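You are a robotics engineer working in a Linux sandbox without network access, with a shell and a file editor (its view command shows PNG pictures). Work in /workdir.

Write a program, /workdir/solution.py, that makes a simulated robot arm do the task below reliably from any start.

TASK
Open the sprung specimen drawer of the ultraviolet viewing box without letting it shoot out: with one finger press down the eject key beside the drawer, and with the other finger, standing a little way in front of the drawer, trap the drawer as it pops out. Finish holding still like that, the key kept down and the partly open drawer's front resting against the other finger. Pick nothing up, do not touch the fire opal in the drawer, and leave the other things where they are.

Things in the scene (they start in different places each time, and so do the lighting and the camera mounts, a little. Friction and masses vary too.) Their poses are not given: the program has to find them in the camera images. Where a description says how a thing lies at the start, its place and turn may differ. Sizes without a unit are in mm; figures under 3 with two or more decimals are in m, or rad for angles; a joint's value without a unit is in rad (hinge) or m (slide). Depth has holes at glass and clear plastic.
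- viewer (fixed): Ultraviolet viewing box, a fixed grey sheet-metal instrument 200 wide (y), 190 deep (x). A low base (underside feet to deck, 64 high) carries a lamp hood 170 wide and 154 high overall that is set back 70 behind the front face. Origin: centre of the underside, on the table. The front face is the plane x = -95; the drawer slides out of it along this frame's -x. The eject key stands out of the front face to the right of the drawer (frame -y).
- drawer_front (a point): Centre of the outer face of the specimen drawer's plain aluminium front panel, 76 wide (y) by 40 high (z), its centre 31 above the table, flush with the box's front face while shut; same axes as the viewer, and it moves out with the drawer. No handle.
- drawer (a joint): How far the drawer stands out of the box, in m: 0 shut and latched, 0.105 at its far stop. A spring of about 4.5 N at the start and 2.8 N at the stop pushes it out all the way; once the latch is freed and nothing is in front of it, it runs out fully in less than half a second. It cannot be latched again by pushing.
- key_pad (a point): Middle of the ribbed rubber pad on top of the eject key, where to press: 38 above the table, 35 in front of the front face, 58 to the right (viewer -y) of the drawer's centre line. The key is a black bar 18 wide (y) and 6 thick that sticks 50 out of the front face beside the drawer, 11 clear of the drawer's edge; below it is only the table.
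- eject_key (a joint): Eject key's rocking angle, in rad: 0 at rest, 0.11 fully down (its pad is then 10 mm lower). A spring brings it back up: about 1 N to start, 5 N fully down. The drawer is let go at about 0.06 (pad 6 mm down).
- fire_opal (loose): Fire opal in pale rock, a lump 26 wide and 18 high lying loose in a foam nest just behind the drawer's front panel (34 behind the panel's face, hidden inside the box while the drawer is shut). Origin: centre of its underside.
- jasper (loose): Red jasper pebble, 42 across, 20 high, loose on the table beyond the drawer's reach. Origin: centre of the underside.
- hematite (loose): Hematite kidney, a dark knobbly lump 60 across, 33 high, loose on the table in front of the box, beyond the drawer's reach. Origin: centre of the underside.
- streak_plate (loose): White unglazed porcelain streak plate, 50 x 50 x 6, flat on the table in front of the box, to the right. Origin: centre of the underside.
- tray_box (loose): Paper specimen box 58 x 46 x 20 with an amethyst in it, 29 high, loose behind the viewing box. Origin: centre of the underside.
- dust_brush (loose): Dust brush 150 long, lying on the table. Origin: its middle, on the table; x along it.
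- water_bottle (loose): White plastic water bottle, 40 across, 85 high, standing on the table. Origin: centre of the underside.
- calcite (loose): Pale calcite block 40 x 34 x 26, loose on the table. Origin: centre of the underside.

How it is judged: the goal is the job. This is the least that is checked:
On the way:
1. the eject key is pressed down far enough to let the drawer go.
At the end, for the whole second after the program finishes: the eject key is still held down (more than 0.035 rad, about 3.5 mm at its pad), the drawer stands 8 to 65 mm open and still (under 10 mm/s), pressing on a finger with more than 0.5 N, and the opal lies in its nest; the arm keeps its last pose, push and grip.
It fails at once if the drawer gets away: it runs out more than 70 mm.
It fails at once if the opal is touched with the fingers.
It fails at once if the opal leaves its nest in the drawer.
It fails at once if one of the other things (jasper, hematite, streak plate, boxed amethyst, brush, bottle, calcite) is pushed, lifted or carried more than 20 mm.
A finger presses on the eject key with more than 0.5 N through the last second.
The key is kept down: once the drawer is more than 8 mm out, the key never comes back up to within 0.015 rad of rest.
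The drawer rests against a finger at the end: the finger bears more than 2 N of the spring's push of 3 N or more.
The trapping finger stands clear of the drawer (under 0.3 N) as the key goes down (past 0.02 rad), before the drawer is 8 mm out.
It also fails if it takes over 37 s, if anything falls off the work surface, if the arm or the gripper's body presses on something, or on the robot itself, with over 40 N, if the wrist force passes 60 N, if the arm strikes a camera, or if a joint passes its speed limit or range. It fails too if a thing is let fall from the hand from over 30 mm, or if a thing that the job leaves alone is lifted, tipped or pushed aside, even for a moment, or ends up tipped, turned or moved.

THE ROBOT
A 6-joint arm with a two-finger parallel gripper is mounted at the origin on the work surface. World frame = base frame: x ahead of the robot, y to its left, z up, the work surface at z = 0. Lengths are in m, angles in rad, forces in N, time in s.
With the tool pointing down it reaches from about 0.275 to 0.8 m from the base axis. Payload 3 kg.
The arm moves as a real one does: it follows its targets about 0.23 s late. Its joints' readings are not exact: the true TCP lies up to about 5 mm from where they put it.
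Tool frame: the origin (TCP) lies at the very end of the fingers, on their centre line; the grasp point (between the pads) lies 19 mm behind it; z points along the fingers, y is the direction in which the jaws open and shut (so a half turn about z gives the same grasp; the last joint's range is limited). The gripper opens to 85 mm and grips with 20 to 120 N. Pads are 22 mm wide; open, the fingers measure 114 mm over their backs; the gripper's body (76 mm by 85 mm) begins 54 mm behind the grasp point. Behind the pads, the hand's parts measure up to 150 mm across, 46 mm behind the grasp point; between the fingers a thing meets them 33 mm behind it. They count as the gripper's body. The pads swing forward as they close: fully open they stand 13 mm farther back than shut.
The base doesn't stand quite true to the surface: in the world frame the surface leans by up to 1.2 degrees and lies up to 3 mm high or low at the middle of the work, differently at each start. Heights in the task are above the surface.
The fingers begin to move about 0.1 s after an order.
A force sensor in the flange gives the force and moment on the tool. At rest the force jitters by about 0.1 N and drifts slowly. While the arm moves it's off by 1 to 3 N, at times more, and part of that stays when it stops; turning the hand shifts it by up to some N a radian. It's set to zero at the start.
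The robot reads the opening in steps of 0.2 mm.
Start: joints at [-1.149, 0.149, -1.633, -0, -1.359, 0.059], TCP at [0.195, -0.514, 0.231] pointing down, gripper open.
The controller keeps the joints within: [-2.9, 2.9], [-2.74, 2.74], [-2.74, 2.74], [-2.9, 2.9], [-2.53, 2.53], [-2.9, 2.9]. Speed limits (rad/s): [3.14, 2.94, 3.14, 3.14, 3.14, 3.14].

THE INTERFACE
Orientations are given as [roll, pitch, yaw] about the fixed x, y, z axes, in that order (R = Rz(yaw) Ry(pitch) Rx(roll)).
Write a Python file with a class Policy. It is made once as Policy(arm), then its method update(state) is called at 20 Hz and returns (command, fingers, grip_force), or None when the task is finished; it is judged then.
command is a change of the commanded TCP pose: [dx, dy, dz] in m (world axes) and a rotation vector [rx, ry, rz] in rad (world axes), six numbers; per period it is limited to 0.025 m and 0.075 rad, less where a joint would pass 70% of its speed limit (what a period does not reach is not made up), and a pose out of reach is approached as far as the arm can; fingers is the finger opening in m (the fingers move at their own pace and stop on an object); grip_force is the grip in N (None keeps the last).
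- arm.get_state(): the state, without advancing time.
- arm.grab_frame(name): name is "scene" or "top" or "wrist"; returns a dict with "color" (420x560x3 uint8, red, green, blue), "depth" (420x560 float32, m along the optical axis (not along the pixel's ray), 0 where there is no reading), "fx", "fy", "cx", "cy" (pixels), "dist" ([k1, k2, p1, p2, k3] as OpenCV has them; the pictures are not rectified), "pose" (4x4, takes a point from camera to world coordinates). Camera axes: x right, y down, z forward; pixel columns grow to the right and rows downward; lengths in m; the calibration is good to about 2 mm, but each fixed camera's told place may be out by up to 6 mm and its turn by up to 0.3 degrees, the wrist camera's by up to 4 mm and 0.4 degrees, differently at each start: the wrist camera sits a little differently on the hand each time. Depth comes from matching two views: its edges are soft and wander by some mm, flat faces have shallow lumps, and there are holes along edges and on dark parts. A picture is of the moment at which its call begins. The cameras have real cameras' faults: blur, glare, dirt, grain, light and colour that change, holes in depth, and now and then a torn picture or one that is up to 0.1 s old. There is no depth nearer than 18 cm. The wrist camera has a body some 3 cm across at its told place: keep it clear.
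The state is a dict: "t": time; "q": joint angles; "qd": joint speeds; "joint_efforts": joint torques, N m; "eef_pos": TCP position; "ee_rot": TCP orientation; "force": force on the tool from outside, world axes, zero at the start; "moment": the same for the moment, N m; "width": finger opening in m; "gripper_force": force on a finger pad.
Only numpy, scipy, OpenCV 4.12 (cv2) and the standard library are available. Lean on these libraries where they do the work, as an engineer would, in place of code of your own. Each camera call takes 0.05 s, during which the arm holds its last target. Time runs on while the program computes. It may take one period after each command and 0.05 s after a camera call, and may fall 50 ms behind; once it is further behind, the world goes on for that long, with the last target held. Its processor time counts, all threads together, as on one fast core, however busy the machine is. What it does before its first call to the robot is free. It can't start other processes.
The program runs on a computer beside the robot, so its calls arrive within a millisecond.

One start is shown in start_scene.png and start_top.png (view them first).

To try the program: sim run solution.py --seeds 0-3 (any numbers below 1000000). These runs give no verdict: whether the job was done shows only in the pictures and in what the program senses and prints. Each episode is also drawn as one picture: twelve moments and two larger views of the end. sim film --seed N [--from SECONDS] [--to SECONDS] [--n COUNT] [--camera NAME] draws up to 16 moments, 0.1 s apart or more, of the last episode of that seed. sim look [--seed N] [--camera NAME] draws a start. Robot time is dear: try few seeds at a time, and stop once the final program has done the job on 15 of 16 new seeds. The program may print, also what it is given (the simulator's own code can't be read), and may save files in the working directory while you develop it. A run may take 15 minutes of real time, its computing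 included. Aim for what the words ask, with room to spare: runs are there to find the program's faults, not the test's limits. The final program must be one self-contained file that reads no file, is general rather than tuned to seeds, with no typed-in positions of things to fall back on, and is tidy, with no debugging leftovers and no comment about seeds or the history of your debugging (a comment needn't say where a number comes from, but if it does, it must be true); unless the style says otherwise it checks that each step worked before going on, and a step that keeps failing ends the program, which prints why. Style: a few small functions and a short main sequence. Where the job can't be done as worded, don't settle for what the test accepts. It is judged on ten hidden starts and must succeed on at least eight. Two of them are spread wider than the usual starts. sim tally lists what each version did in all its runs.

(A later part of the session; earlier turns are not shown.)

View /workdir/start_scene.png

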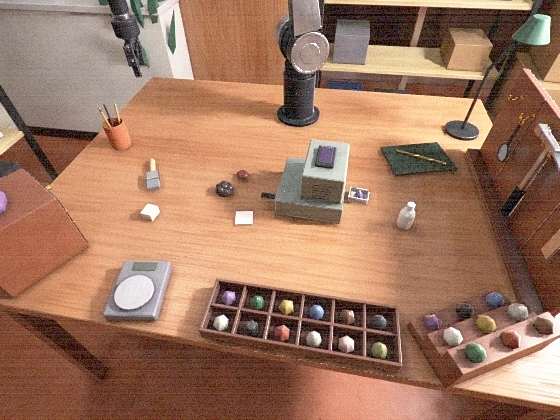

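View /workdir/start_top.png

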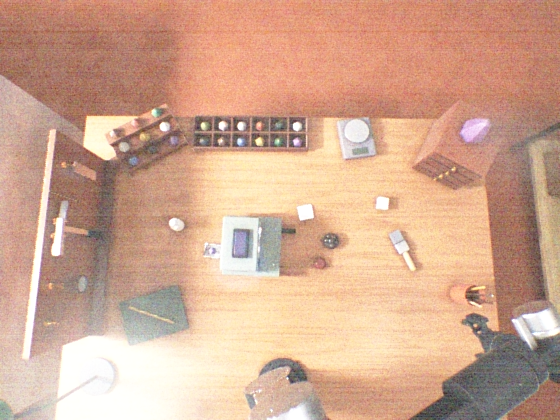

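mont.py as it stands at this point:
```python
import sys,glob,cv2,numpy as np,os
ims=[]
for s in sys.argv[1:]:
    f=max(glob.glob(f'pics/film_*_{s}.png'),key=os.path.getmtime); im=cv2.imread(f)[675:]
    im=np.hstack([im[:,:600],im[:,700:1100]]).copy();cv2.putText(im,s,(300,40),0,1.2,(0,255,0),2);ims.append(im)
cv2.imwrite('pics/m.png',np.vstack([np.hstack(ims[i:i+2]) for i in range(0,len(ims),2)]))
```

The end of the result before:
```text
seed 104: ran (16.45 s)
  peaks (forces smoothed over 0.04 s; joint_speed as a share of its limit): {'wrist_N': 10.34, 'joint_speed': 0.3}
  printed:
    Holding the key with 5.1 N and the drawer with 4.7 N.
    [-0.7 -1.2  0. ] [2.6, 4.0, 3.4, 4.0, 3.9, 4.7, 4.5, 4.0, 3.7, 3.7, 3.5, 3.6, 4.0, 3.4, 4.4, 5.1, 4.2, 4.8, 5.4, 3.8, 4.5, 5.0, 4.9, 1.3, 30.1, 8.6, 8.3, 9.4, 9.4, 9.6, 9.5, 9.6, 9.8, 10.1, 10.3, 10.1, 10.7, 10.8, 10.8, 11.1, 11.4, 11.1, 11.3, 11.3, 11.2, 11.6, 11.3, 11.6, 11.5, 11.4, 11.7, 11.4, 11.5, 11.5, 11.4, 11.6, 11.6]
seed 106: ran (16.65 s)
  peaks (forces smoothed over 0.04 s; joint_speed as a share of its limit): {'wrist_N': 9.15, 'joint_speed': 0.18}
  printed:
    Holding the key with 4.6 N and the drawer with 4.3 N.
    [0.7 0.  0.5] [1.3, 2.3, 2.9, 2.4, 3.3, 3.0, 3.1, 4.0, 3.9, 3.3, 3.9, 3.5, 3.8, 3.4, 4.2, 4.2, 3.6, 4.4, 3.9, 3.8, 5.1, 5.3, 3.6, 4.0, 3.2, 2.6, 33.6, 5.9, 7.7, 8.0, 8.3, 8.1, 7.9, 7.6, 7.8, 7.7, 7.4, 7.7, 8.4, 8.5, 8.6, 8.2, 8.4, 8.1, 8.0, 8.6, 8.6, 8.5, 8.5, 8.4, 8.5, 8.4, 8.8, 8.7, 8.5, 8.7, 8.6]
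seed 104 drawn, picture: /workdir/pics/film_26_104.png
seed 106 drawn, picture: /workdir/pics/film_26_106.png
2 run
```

```bash
cd /workdir; sim run solution.py --seeds 200-207 | grep -v -e drawn -e printed; python3 mont.py $(seq 200 207)
```

View /workdir/pics/m.png

```text
seed 200: ran (16.0 s)
  peaks (forces smoothed over 0.04 s; joint_speed as a share of its limit): {'wrist_N': 10.03, 'joint_speed': 0.21}
    Holding the key with 3.1 N and the drawer with 5.2 N.
seed 201: ran (15.95 s)
  peaks (forces smoothed over 0.04 s; joint_speed as a share of its limit): {'wrist_N': 9.6, 'joint_speed': 0.26}
    Holding the key with 3.9 N and the drawer with 4.9 N.
seed 202: ran (18.65 s)
  peaks (forces smoothed over 0.04 s; joint_speed as a share of its limit): {'wrist_N': 10.98, 'joint_speed': 0.15}
    Holding the key with 1.2 N and the drawer with 5.0 N.
seed 203: ran (15.7 s)
  peaks (forces smoothed over 0.04 s; joint_speed as a share of its limit): {'wrist_N': 9.71, 'joint_speed': 0.24}
    Holding the key with 2.3 N and the drawer with 4.6 N.
seed 204: ran (15.7 s)
  peaks (forces smoothed over 0.04 s; joint_speed as a share of its limit): {'wrist_N': 10.56, 'joint_speed': 0.24}
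    Holding the key with 4.3 N and the drawer with 4.4 N.
seed 205: ran (16.75 s)
  peaks (forces smoothed over 0.04 s; joint_speed as a share of its limit): {'wrist_N': 10.74, 'joint_speed': 0.28}
    Holding the key with 2.9 N and the drawer with 4.5 N.
seed 206: ran (15.5 s)
  peaks (forces smoothed over 0.04 s; joint_speed as a share of its limit): {'wrist_N': 9.23, 'joint_speed': 0.24}
    Holding the key with 4.0 N and the drawer with 4.3 N.
seed 207: ran (16.5 s)
  peaks (forces smoothed over 0.04 s; joint_speed as a share of its limit): {'wrist_N': 9.39, 'joint_speed': 0.24}
    Holding the key with 4.3 N and the drawer with 4.8 N.
8 run
```

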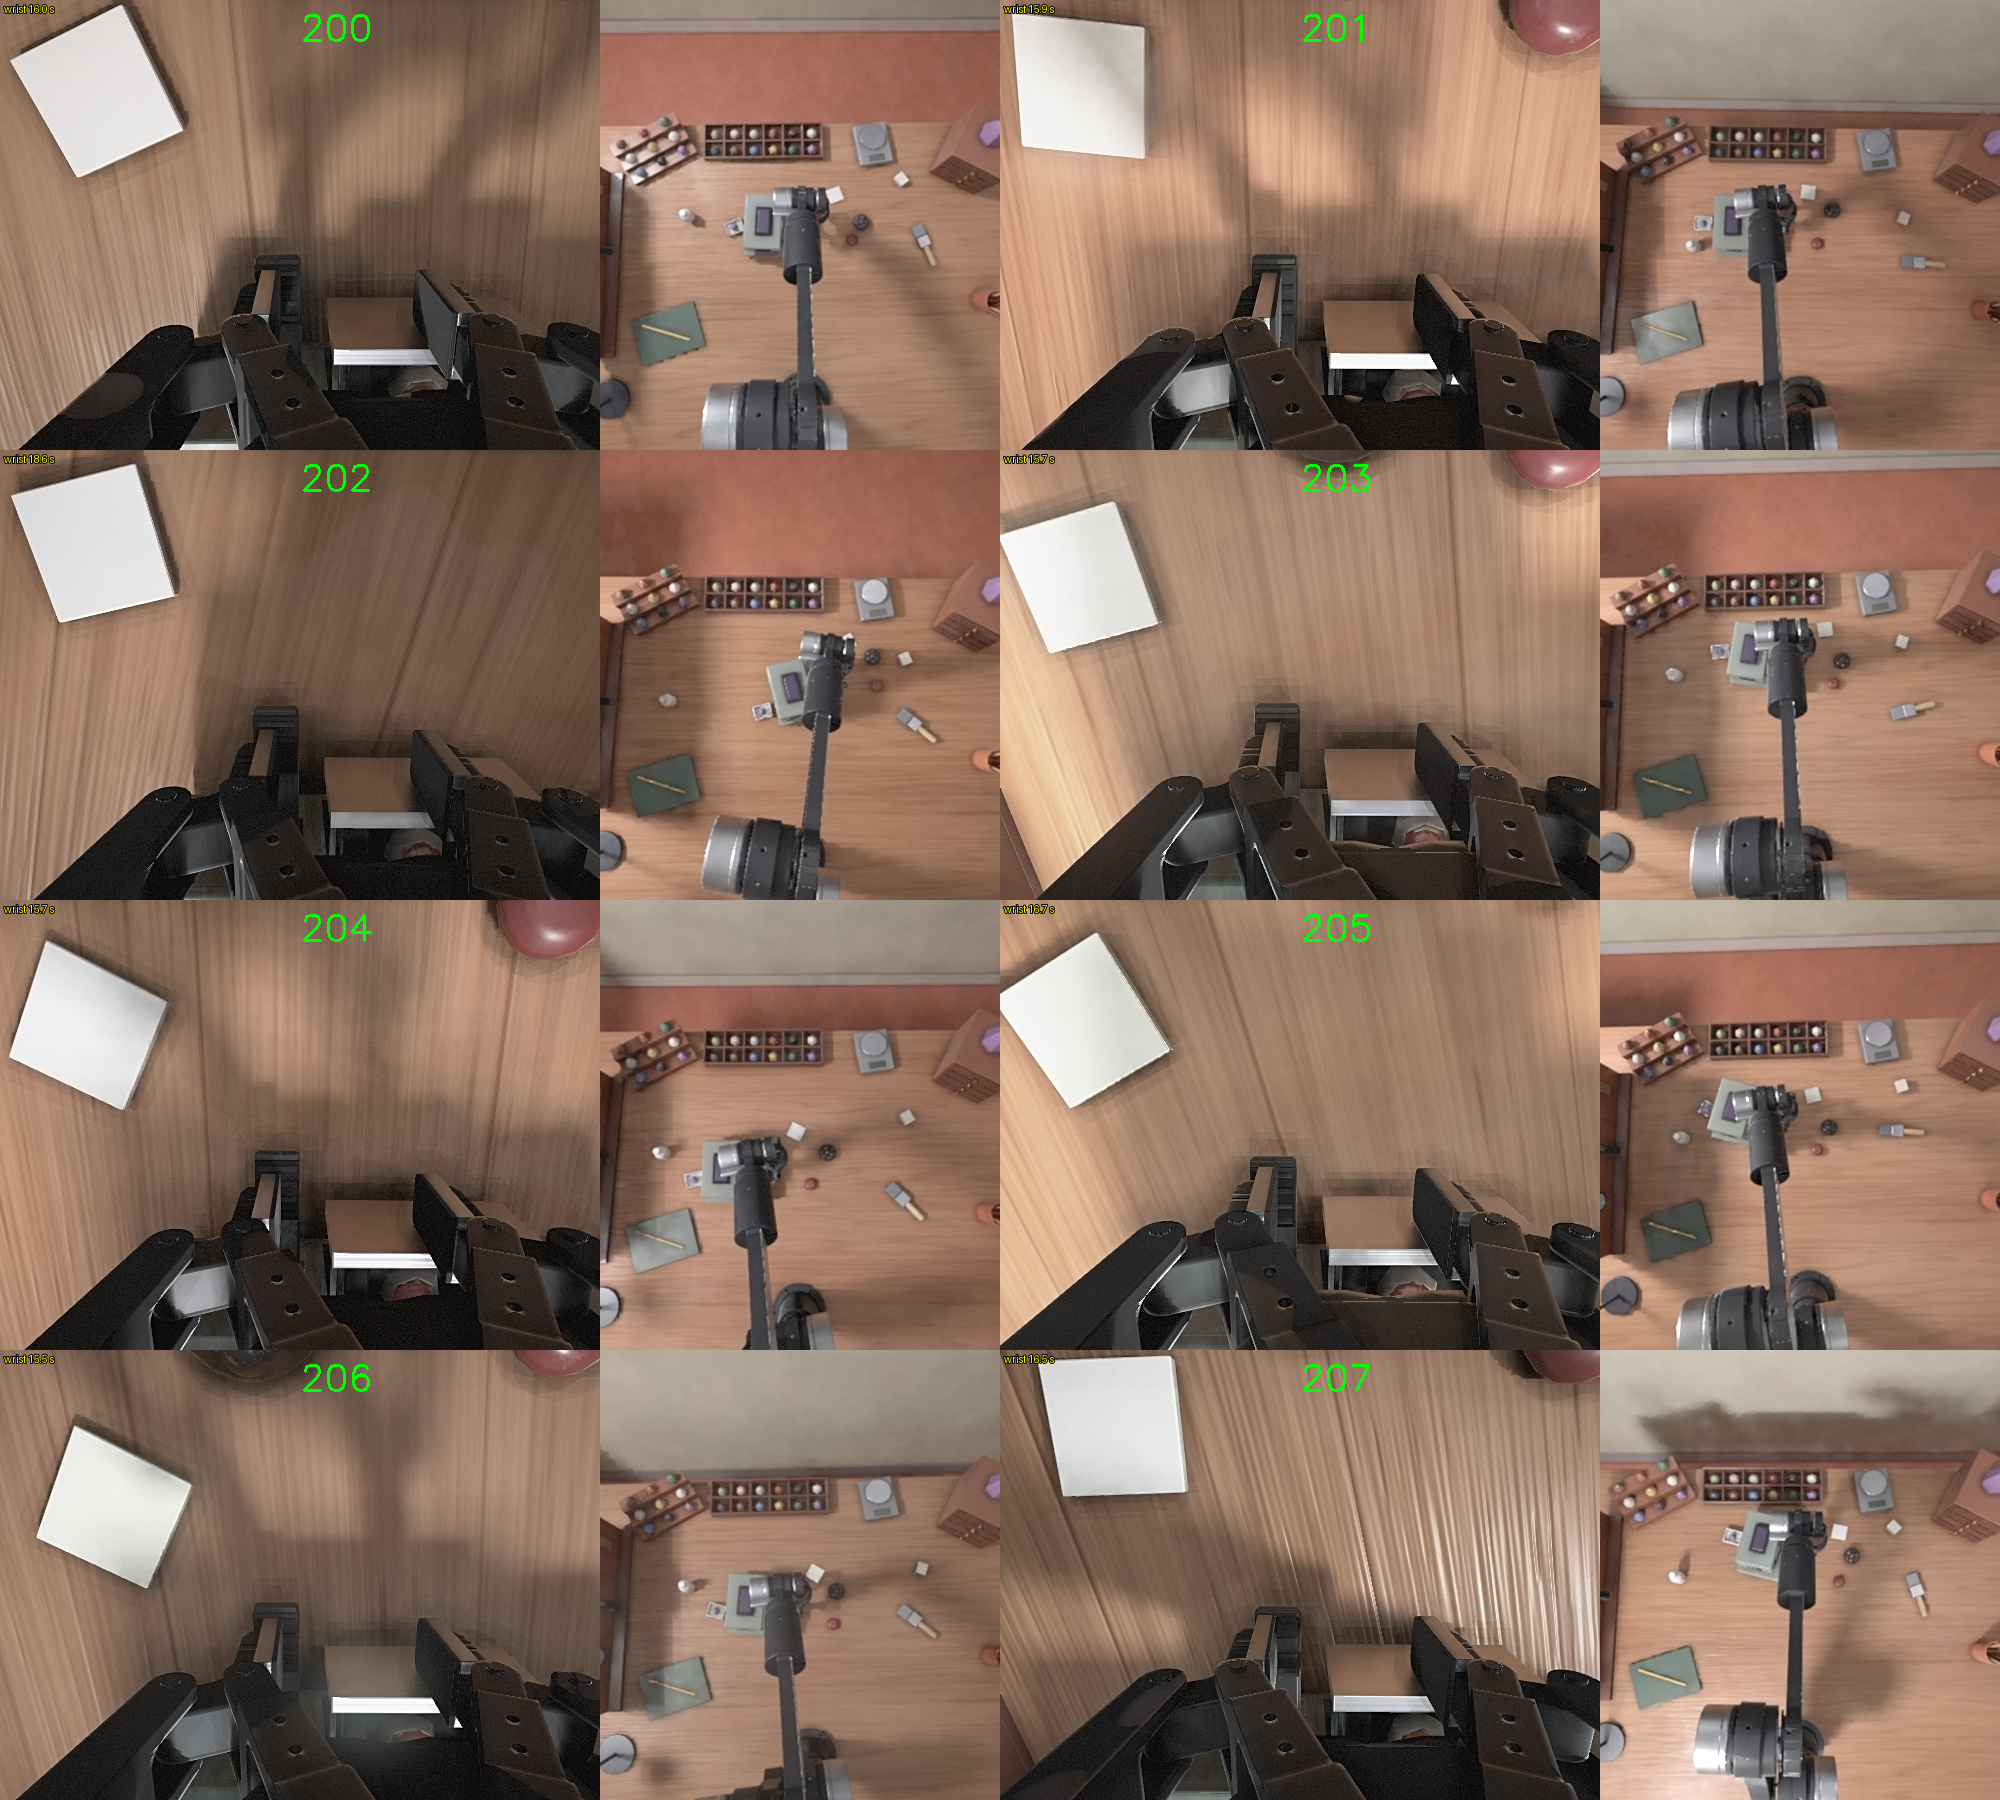

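```bash
cd /workdir; sim run solution.py --seeds 208-215 | grep -v -e drawn -e printed; python3 mont.py $(seq 208 215); sim tally solution.py; sed -n '1,55p;160,400p' solution.py
```

View /workdir/pics/m.png

```text
seed 208: ran (16.7 s)
  peaks (forces smoothed over 0.04 s; joint_speed as a share of its limit): {'wrist_N': 10.48, 'joint_speed': 0.27}
    Holding the key with 4.1 N and the drawer with 4.1 N.
seed 209: ran (16.7 s)
  peaks (forces smoothed over 0.04 s; joint_speed as a share of its limit): {'wrist_N': 10.35, 'joint_speed': 0.34}
    Holding the key with 3.9 N and the drawer with 4.6 N.
seed 210: ran (16.2 s)
  peaks (forces smoothed over 0.04 s; joint_speed as a share of its limit): {'wrist_N': 9.35, 'joint_speed': 0.24}
    Holding the key with 4.8 N and the drawer with 4.9 N.
seed 211: ran (16.3 s)
  peaks (forces smoothed over 0.04 s; joint_speed as a share of its limit): {'wrist_N': 9.67, 'joint_speed': 0.21}
    Holding the key with 3.1 N and the drawer with 4.6 N.
seed 212: ran (16.55 s)
  peaks (forces smoothed over 0.04 s; joint_speed as a share of its limit): {'wrist_N': 9.98, 'joint_speed': 0.16}
    Holding the key with 2.2 N and the drawer with 4.3 N.
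seed 213: ran (16.4 s)
  peaks (forces smoothed over 0.04 s; joint_speed as a share of its limit): {'wrist_N': 9.44, 'joint_speed': 0.21}
    Holding the key with 1.6 N and the drawer with 4.9 N.
seed 214: ran (16.15 s)
  peaks (forces smoothed over 0.04 s; joint_speed as a share of its limit): {'wrist_N': 9.13, 'joint_speed': 0.19}
    Holding the key with 1.7 N and the drawer with 3.5 N.
seed 215: ran (16.2 s)
  peaks (forces smoothed over 0.04 s; joint_speed as a share of its limit): {'wrist_N': 9.62, 'joint_speed': 0.16}
    Holding the key with 2.6 N and the drawer with 4.1 N.
8 run
version 1, grab.py: 4 runs, on seeds 0-3; peak wrist force 0 N, highest fall 0 mm, largest shift of a thing to be left alone 0 mm
version 2, ex.py: 3 runs, on seeds 0-2; peak wrist force 1 N, highest fall 0 mm, largest shift of a thing to be left alone 0 mm
version 3, ex2.py: 2 runs, on seeds 0-1; peak wrist force 11 N, highest fall 0 mm, largest shift of a thing to be left alone 0 mm
version 4, ex3.py: 3 runs, on seeds 2-4; peak wrist force 11 N, highest fall 0 mm, largest shift of a thing to be left alone 0 mm
version 5, solution.py: 4 runs, on seeds 10-13; peak wrist force 11 N, highest fall 0 mm, largest shift of a thing to be left alone 0 mm
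version 6, solution.py: 8 runs, on seeds 100-107; peak wrist force 11 N, highest fall 0 mm, largest shift of a thing to be left alone 0 mm
version 7, ex4.py: 2 runs, on seeds 104,106; peak wrist force 10 N, highest fall 0 mm, largest shift of a thing to be left alone 0 mm
version 8, solution.py as it stands: 16 runs, on seeds 200-215; peak wrist force 11 N, highest fall 0 mm, largest shift of a thing to be left alone 0 mm
"""Press the viewing box's eject key with one finger and trap the drawer with the other.

The hand points down with its jaws parallel to the box's front face, opened so that one
finger is over the key and the other before the middle of the drawer. A slow descent then
presses the key, and the drawer runs out against the second finger.
"""
from collections import deque

import cv2
import numpy as np
from scipy.spatial.transform import Rotation

cv2.setNumThreads(1)

PERIOD = 0.05
SETTLE_TIME = 0.6
ATTEMPTS = 3

# The viewer, in its own frame (m).
FRONT_X, HOOD_X, BACK_X = -0.095, -0.025, 0.095
BASE_WIDTH, HOOD_WIDTH, KEY_WIDTH = 0.200, 0.170, 0.018
DECK_HEIGHT, HOOD_HEIGHT = 0.064, 0.154
KEY_X, KEY_Y, KEY_HEIGHT = -0.130, -0.058, 0.038

# Height map of the work area, in which the viewer is searched for (m).
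MAP_CORNER = np.array([0.12, -0.64])
MAP_SIZE = np.array([0.88, 1.28])
MAP_CELL = 0.008
MAX_MISMATCH = 0.25

# The hand, in the viewer's frame: pointing down, its camera on the side away from the box.
HAND_TURN = np.diag([-1.0, 1.0, -1.0])
FLANGE_TO_TIP = 0.16
FINGERTIP_THICKNESS = 0.007
OPENING = abs(KEY_Y) - FINGERTIP_THICKNESS
FULL_OPENING = 0.085
GRIP_FORCE = 80.0
LOOK_POINT = np.array([KEY_X, -0.020, 0.230])
HOVER_POINT = np.array([KEY_X, KEY_Y / 2, KEY_HEIGHT + 0.008])

# Pressing the key (m, s, N).
PRESS_SPEED = 0.004
SEARCH_DEPTH = 0.024    # below the hover point
PRESS_DEPTH = 0.007     # below first touch: past the latch, short of the key's stop
EXTRA_DEPTH = 0.001
TOUCH_FORCE = 0.4
MIN_DRAWER_PUSH = 2.0
MIN_KEY_LOAD = 1.0
MAX_FORCE = 25.0


class StepFailed(Exception):
    """A step did not work; the message says why."""




def refine_viewer(frame, rough):
    """Accurate pose of the viewer, from a wrist picture taken above the key."""
    points = point_cloud(frame)
    table = fit_table(points)
    flat = np.linalg.inv(table) @ rough
    viewer = table @ planar_pose(flat[0, 3], flat[1, 3], np.arctan2(flat[1, 0], flat[0, 0]))
    return align_sideways(align_to_front(viewer, points), points)


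def arc_about_base(start, goal, progress):
    """Points from start to goal that swing round the base axis, so that they stay within reach."""
    ends = [(np.hypot(x, y), np.arctan2(y, x), z) for x, y, z in (start, goal)]
    radius, bearing, z = (np.column_stack([1 - progress, progress]) @ ends).T
    return np.column_stack([radius * np.cos(bearing), radius * np.sin(bearing), z])


def finger_loads(viewer, wrench):
    """The key's upward and the drawer's outward push, from the force and moment at the flange.

    Each is taken from the moment about the other fingertip, which leaves out the friction there.
    """
    force, moment = wrench.reshape(2, 3) @ viewer[:3, :3]
    spacing = abs(KEY_Y)
    about_key_finger = moment + np.cross([0, spacing / 2, FLANGE_TO_TIP], force)
    about_trap_finger = moment + np.cross([0, -spacing / 2, FLANGE_TO_TIP], force)
    return -about_trap_finger[0] / spacing, about_key_finger[2] / spacing


class Policy:
    """Runs the steps of the job, each a generator that yields one command a period."""

    def __init__(self, arm):
        self.arm = arm
        self.state = arm.get_state()
        self.position = np.array(self.state["eef_pos"])
        self.rotation = Rotation.from_euler("xyz", self.state["ee_rot"])
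        self.opening = FULL_OPENING
        self.recent_forces = deque(maxlen=3)
        self.steps = self.run()

    def update(self, state):
        self.state = state
        self.recent_forces.append(np.linalg.norm(state["force"]))
        try:
            command = next(self.steps, None)
        except StepFailed as failure:
            print(f"Stopped: {failure}.")
            return None
        return None if command is None else (command, self.opening, GRIP_FORCE)

    def run(self):
        viewer = yield from self.look(("top", "scene"), find_viewer)
        for travel_time in (3.5, 1.5):
            viewer = yield from self.line_up(viewer, travel_time)
            unloaded = yield from self.wait(0.5)
            if (yield from self.descend(viewer, SEARCH_DEPTH, stop_on_touch=True)):
                yield from self.press_key(viewer, unloaded)
                return
            print("The finger did not meet the key.")
        raise StepFailed("the key could not be found by touch")

    def line_up(self, viewer, travel_time):
        """Look closely at the viewer, then stand over the key. Returns the viewer's pose."""
        yield from self.move(viewer, LOOK_POINT, travel_time)
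        yield from self.set_opening(FULL_OPENING)
        viewer = yield from self.look(("wrist",), refine_viewer, viewer)
        yield from self.set_opening(OPENING)
        yield from self.move(viewer, HOVER_POINT + [0, 0, 0.04], 1.5)
        yield from self.move(viewer, HOVER_POINT, 1.0)
        return viewer

    def press_key(self, viewer, unloaded):
        """Press on from first touch until the key is down and the drawer bears on the other finger."""
        for depth in (PRESS_DEPTH, EXTRA_DEPTH, EXTRA_DEPTH):
            yield from self.descend(viewer, depth)
            yield from self.wait(SETTLE_TIME)
            loaded = yield from self.wait(0.5)
            key_load, drawer_push = finger_loads(viewer, loaded - unloaded)
            if key_load > MIN_KEY_LOAD and drawer_push > MIN_DRAWER_PUSH:
                print(f"Holding the key with {key_load:.1f} N and the drawer with {drawer_push:.1f} N.")
                return
        raise StepFailed(f"the key bears {key_load:.1f} N and the drawer {drawer_push:.1f} N, too little")

    def look(self, cameras, locate, *args):
        """Locate the viewer, taking new pictures until one serves."""
        for camera in cameras * ATTEMPTS:
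            try:
                return locate(self.arm.grab_frame(camera), *args)
            except StepFailed as failure:
                print(f"{camera} camera: {failure}.")
            yield from self.wait(0.2)
        raise StepFailed("the viewer could not be located")

    def move(self, viewer, point, duration):
        """Bring the TCP smoothly to a point of the viewer's frame, and check that it arrives."""
        goal = transform(viewer, point)
        rotation = Rotation.from_matrix(viewer[:3, :3] @ HAND_TURN)
        turn = (rotation * self.rotation.inv()).as_rotvec()
        progress = (1 - np.cos(np.linspace(0, np.pi, round(duration / PERIOD) + 1))) / 2
        path = np.hstack([arc_about_base(self.position, goal, progress), np.outer(progress, turn)])
        for command in np.diff(path, axis=0):
            self.check_force()
            yield command
        self.position, self.rotation = goal, rotation
        yield from self.wait(SETTLE_TIME)
        twist = (rotation.inv() * Rotation.from_euler("xyz", self.state["ee_rot"])).magnitude()
        if np.linalg.norm(self.state["eef_pos"] - goal) > 0.004 or twist > 0.1:
            raise StepFailed("the arm did not reach its goal")

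    def descend(self, viewer, depth, stop_on_touch=False):
        """Lower the hand slowly. Returns whether it stopped early because a finger touched."""
        step = -viewer[:3, 2] * PRESS_SPEED * PERIOD
        for _ in range(round(depth / (PRESS_SPEED * PERIOD))):
            self.check_force()
            if stop_on_touch and self.state["gripper_force"] > TOUCH_FORCE:
                return True
            self.position = self.position + step
            yield np.r_[step, 0, 0, 0]
        return False

    def set_opening(self, opening):
        self.opening = opening
        for _ in range(round(2.0 / PERIOD)):
            if abs(self.state["width"] - opening) < 0.002:
                return
            yield np.zeros(6)
        raise StepFailed("the fingers did not reach their opening")

    def wait(self, duration):
        """Hold still, and return the mean force and moment over that time."""
        readings = []
        for _ in range(round(duration / PERIOD)):
            yield np.zeros(6)
            readings.append(np.r_[self.state["force"], self.state["moment"]])
        return np.mean(readings, axis=0)

    def check_force(self):
        """Stop on a lasting force; the brief spike of the drawer's impact does not count."""
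        if min(self.recent_forces) > MAX_FORCE:
            raise StepFailed("the hand met more resistance than the key and drawer can give")
```

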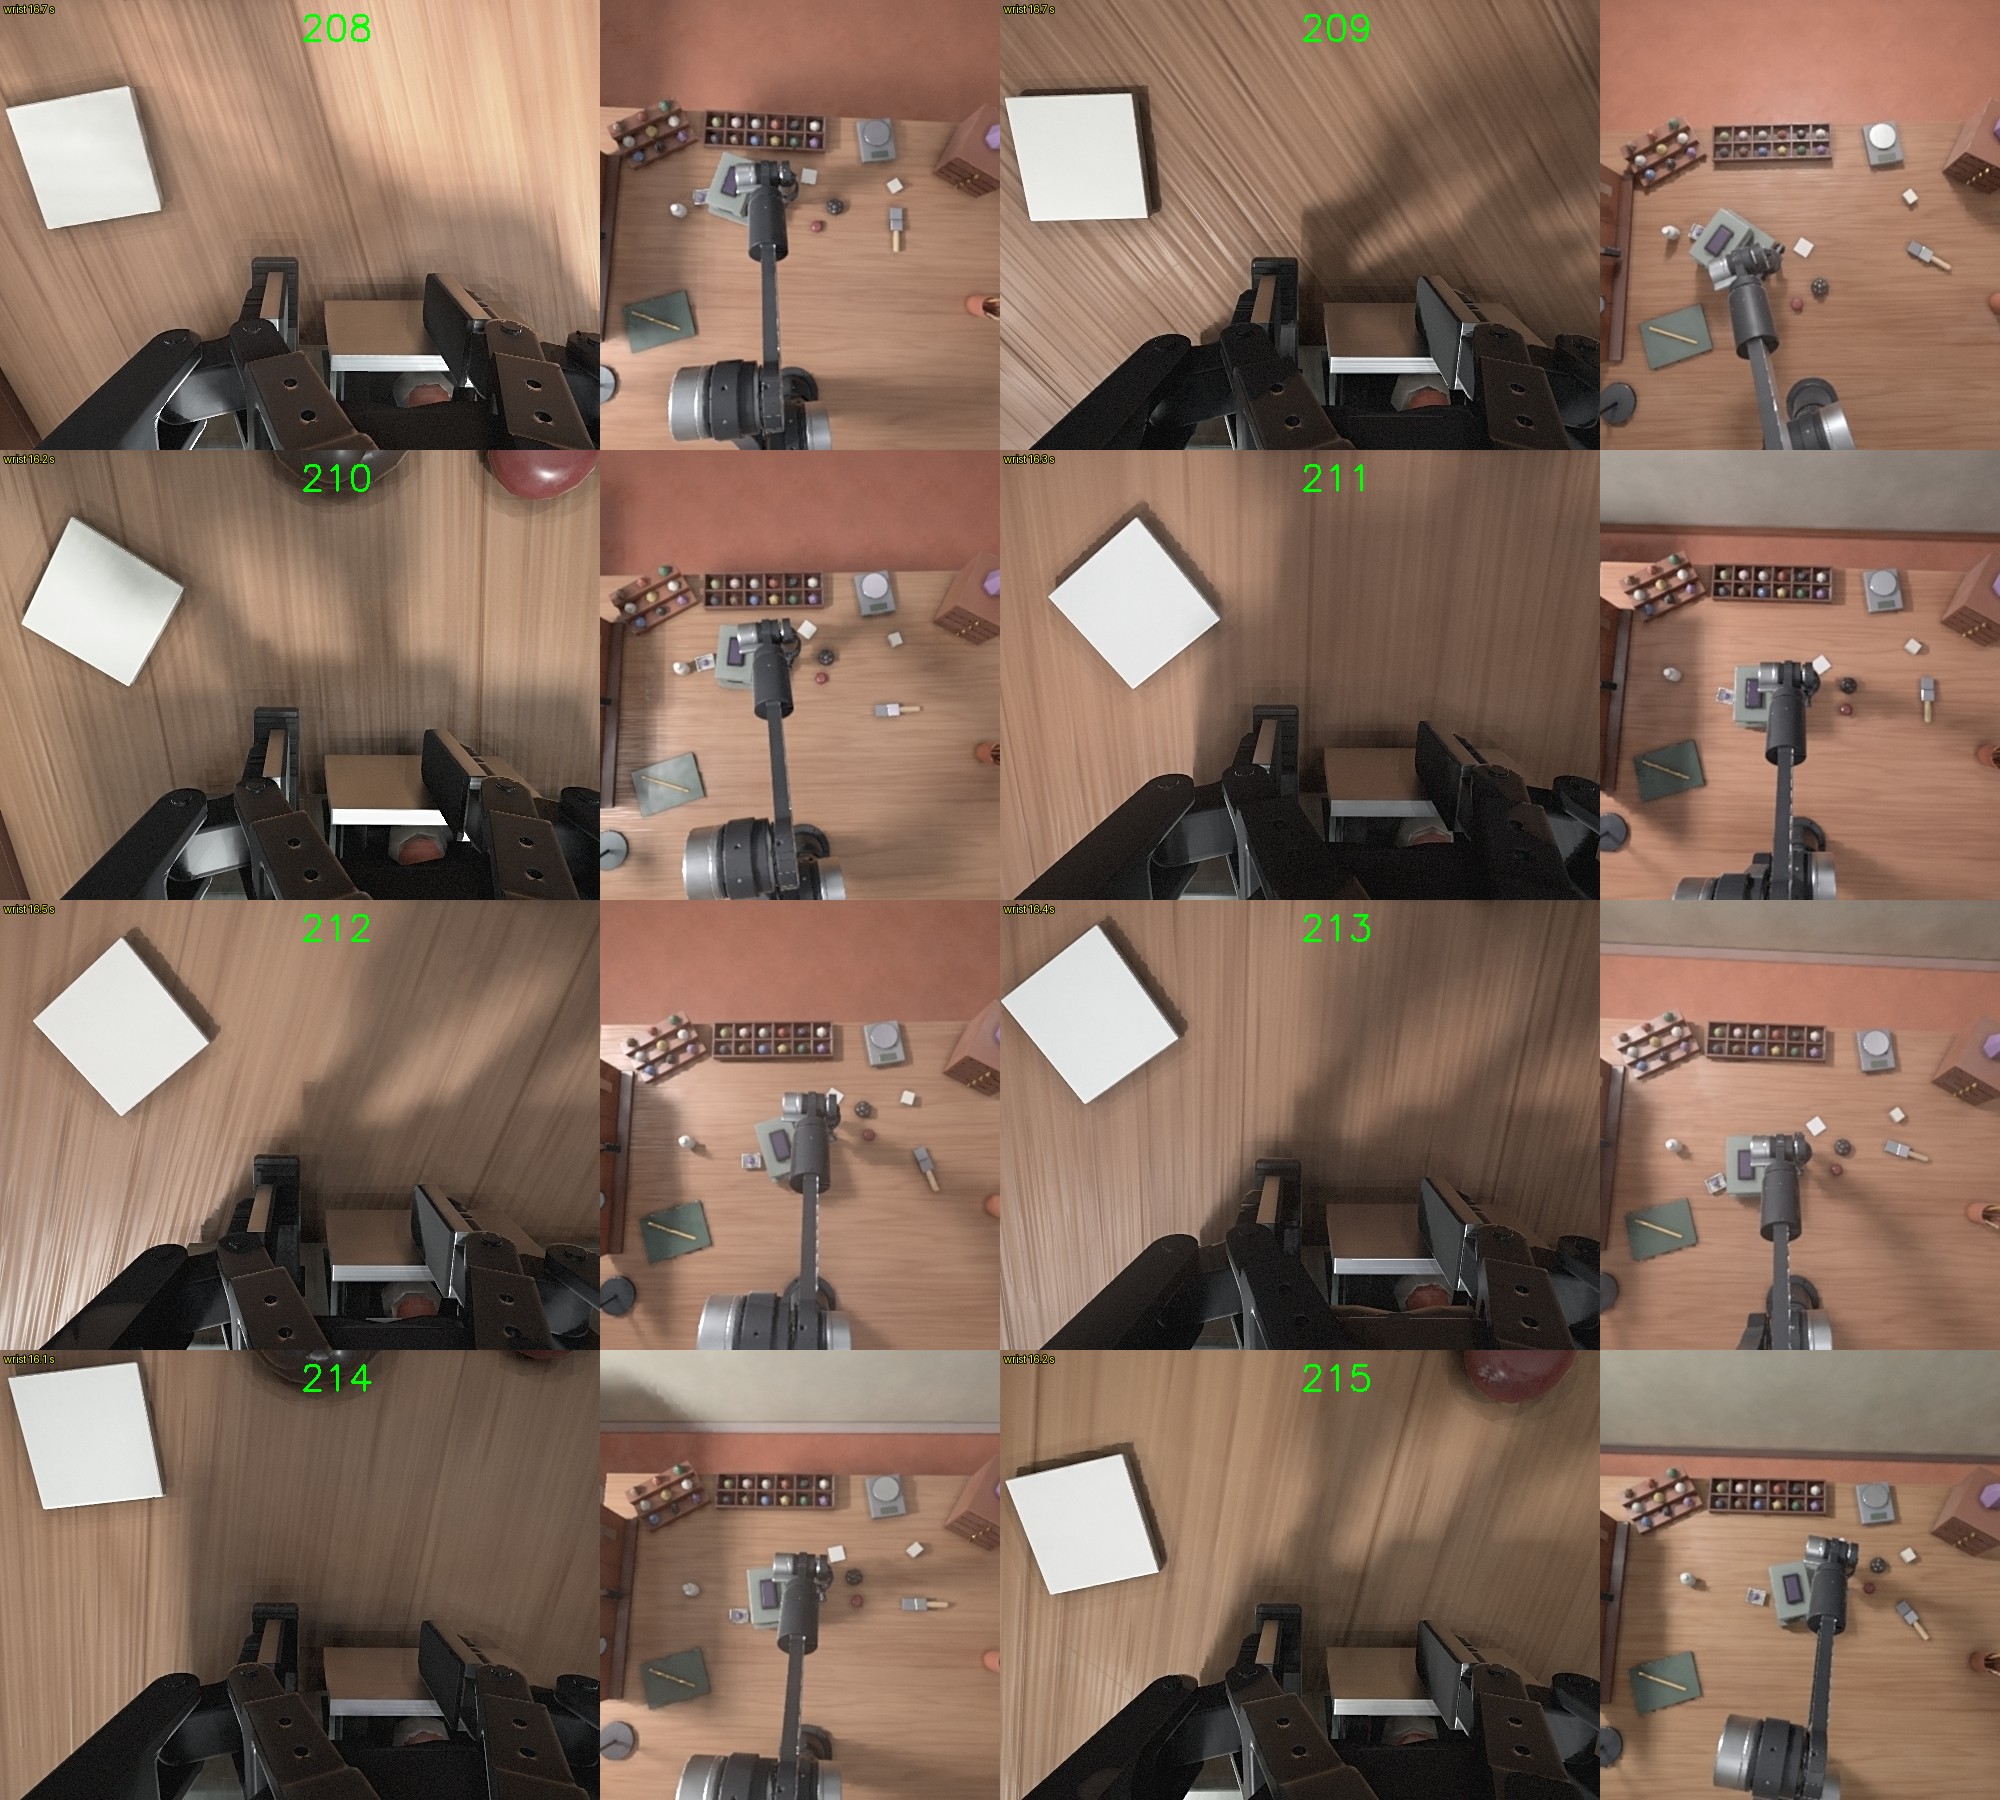

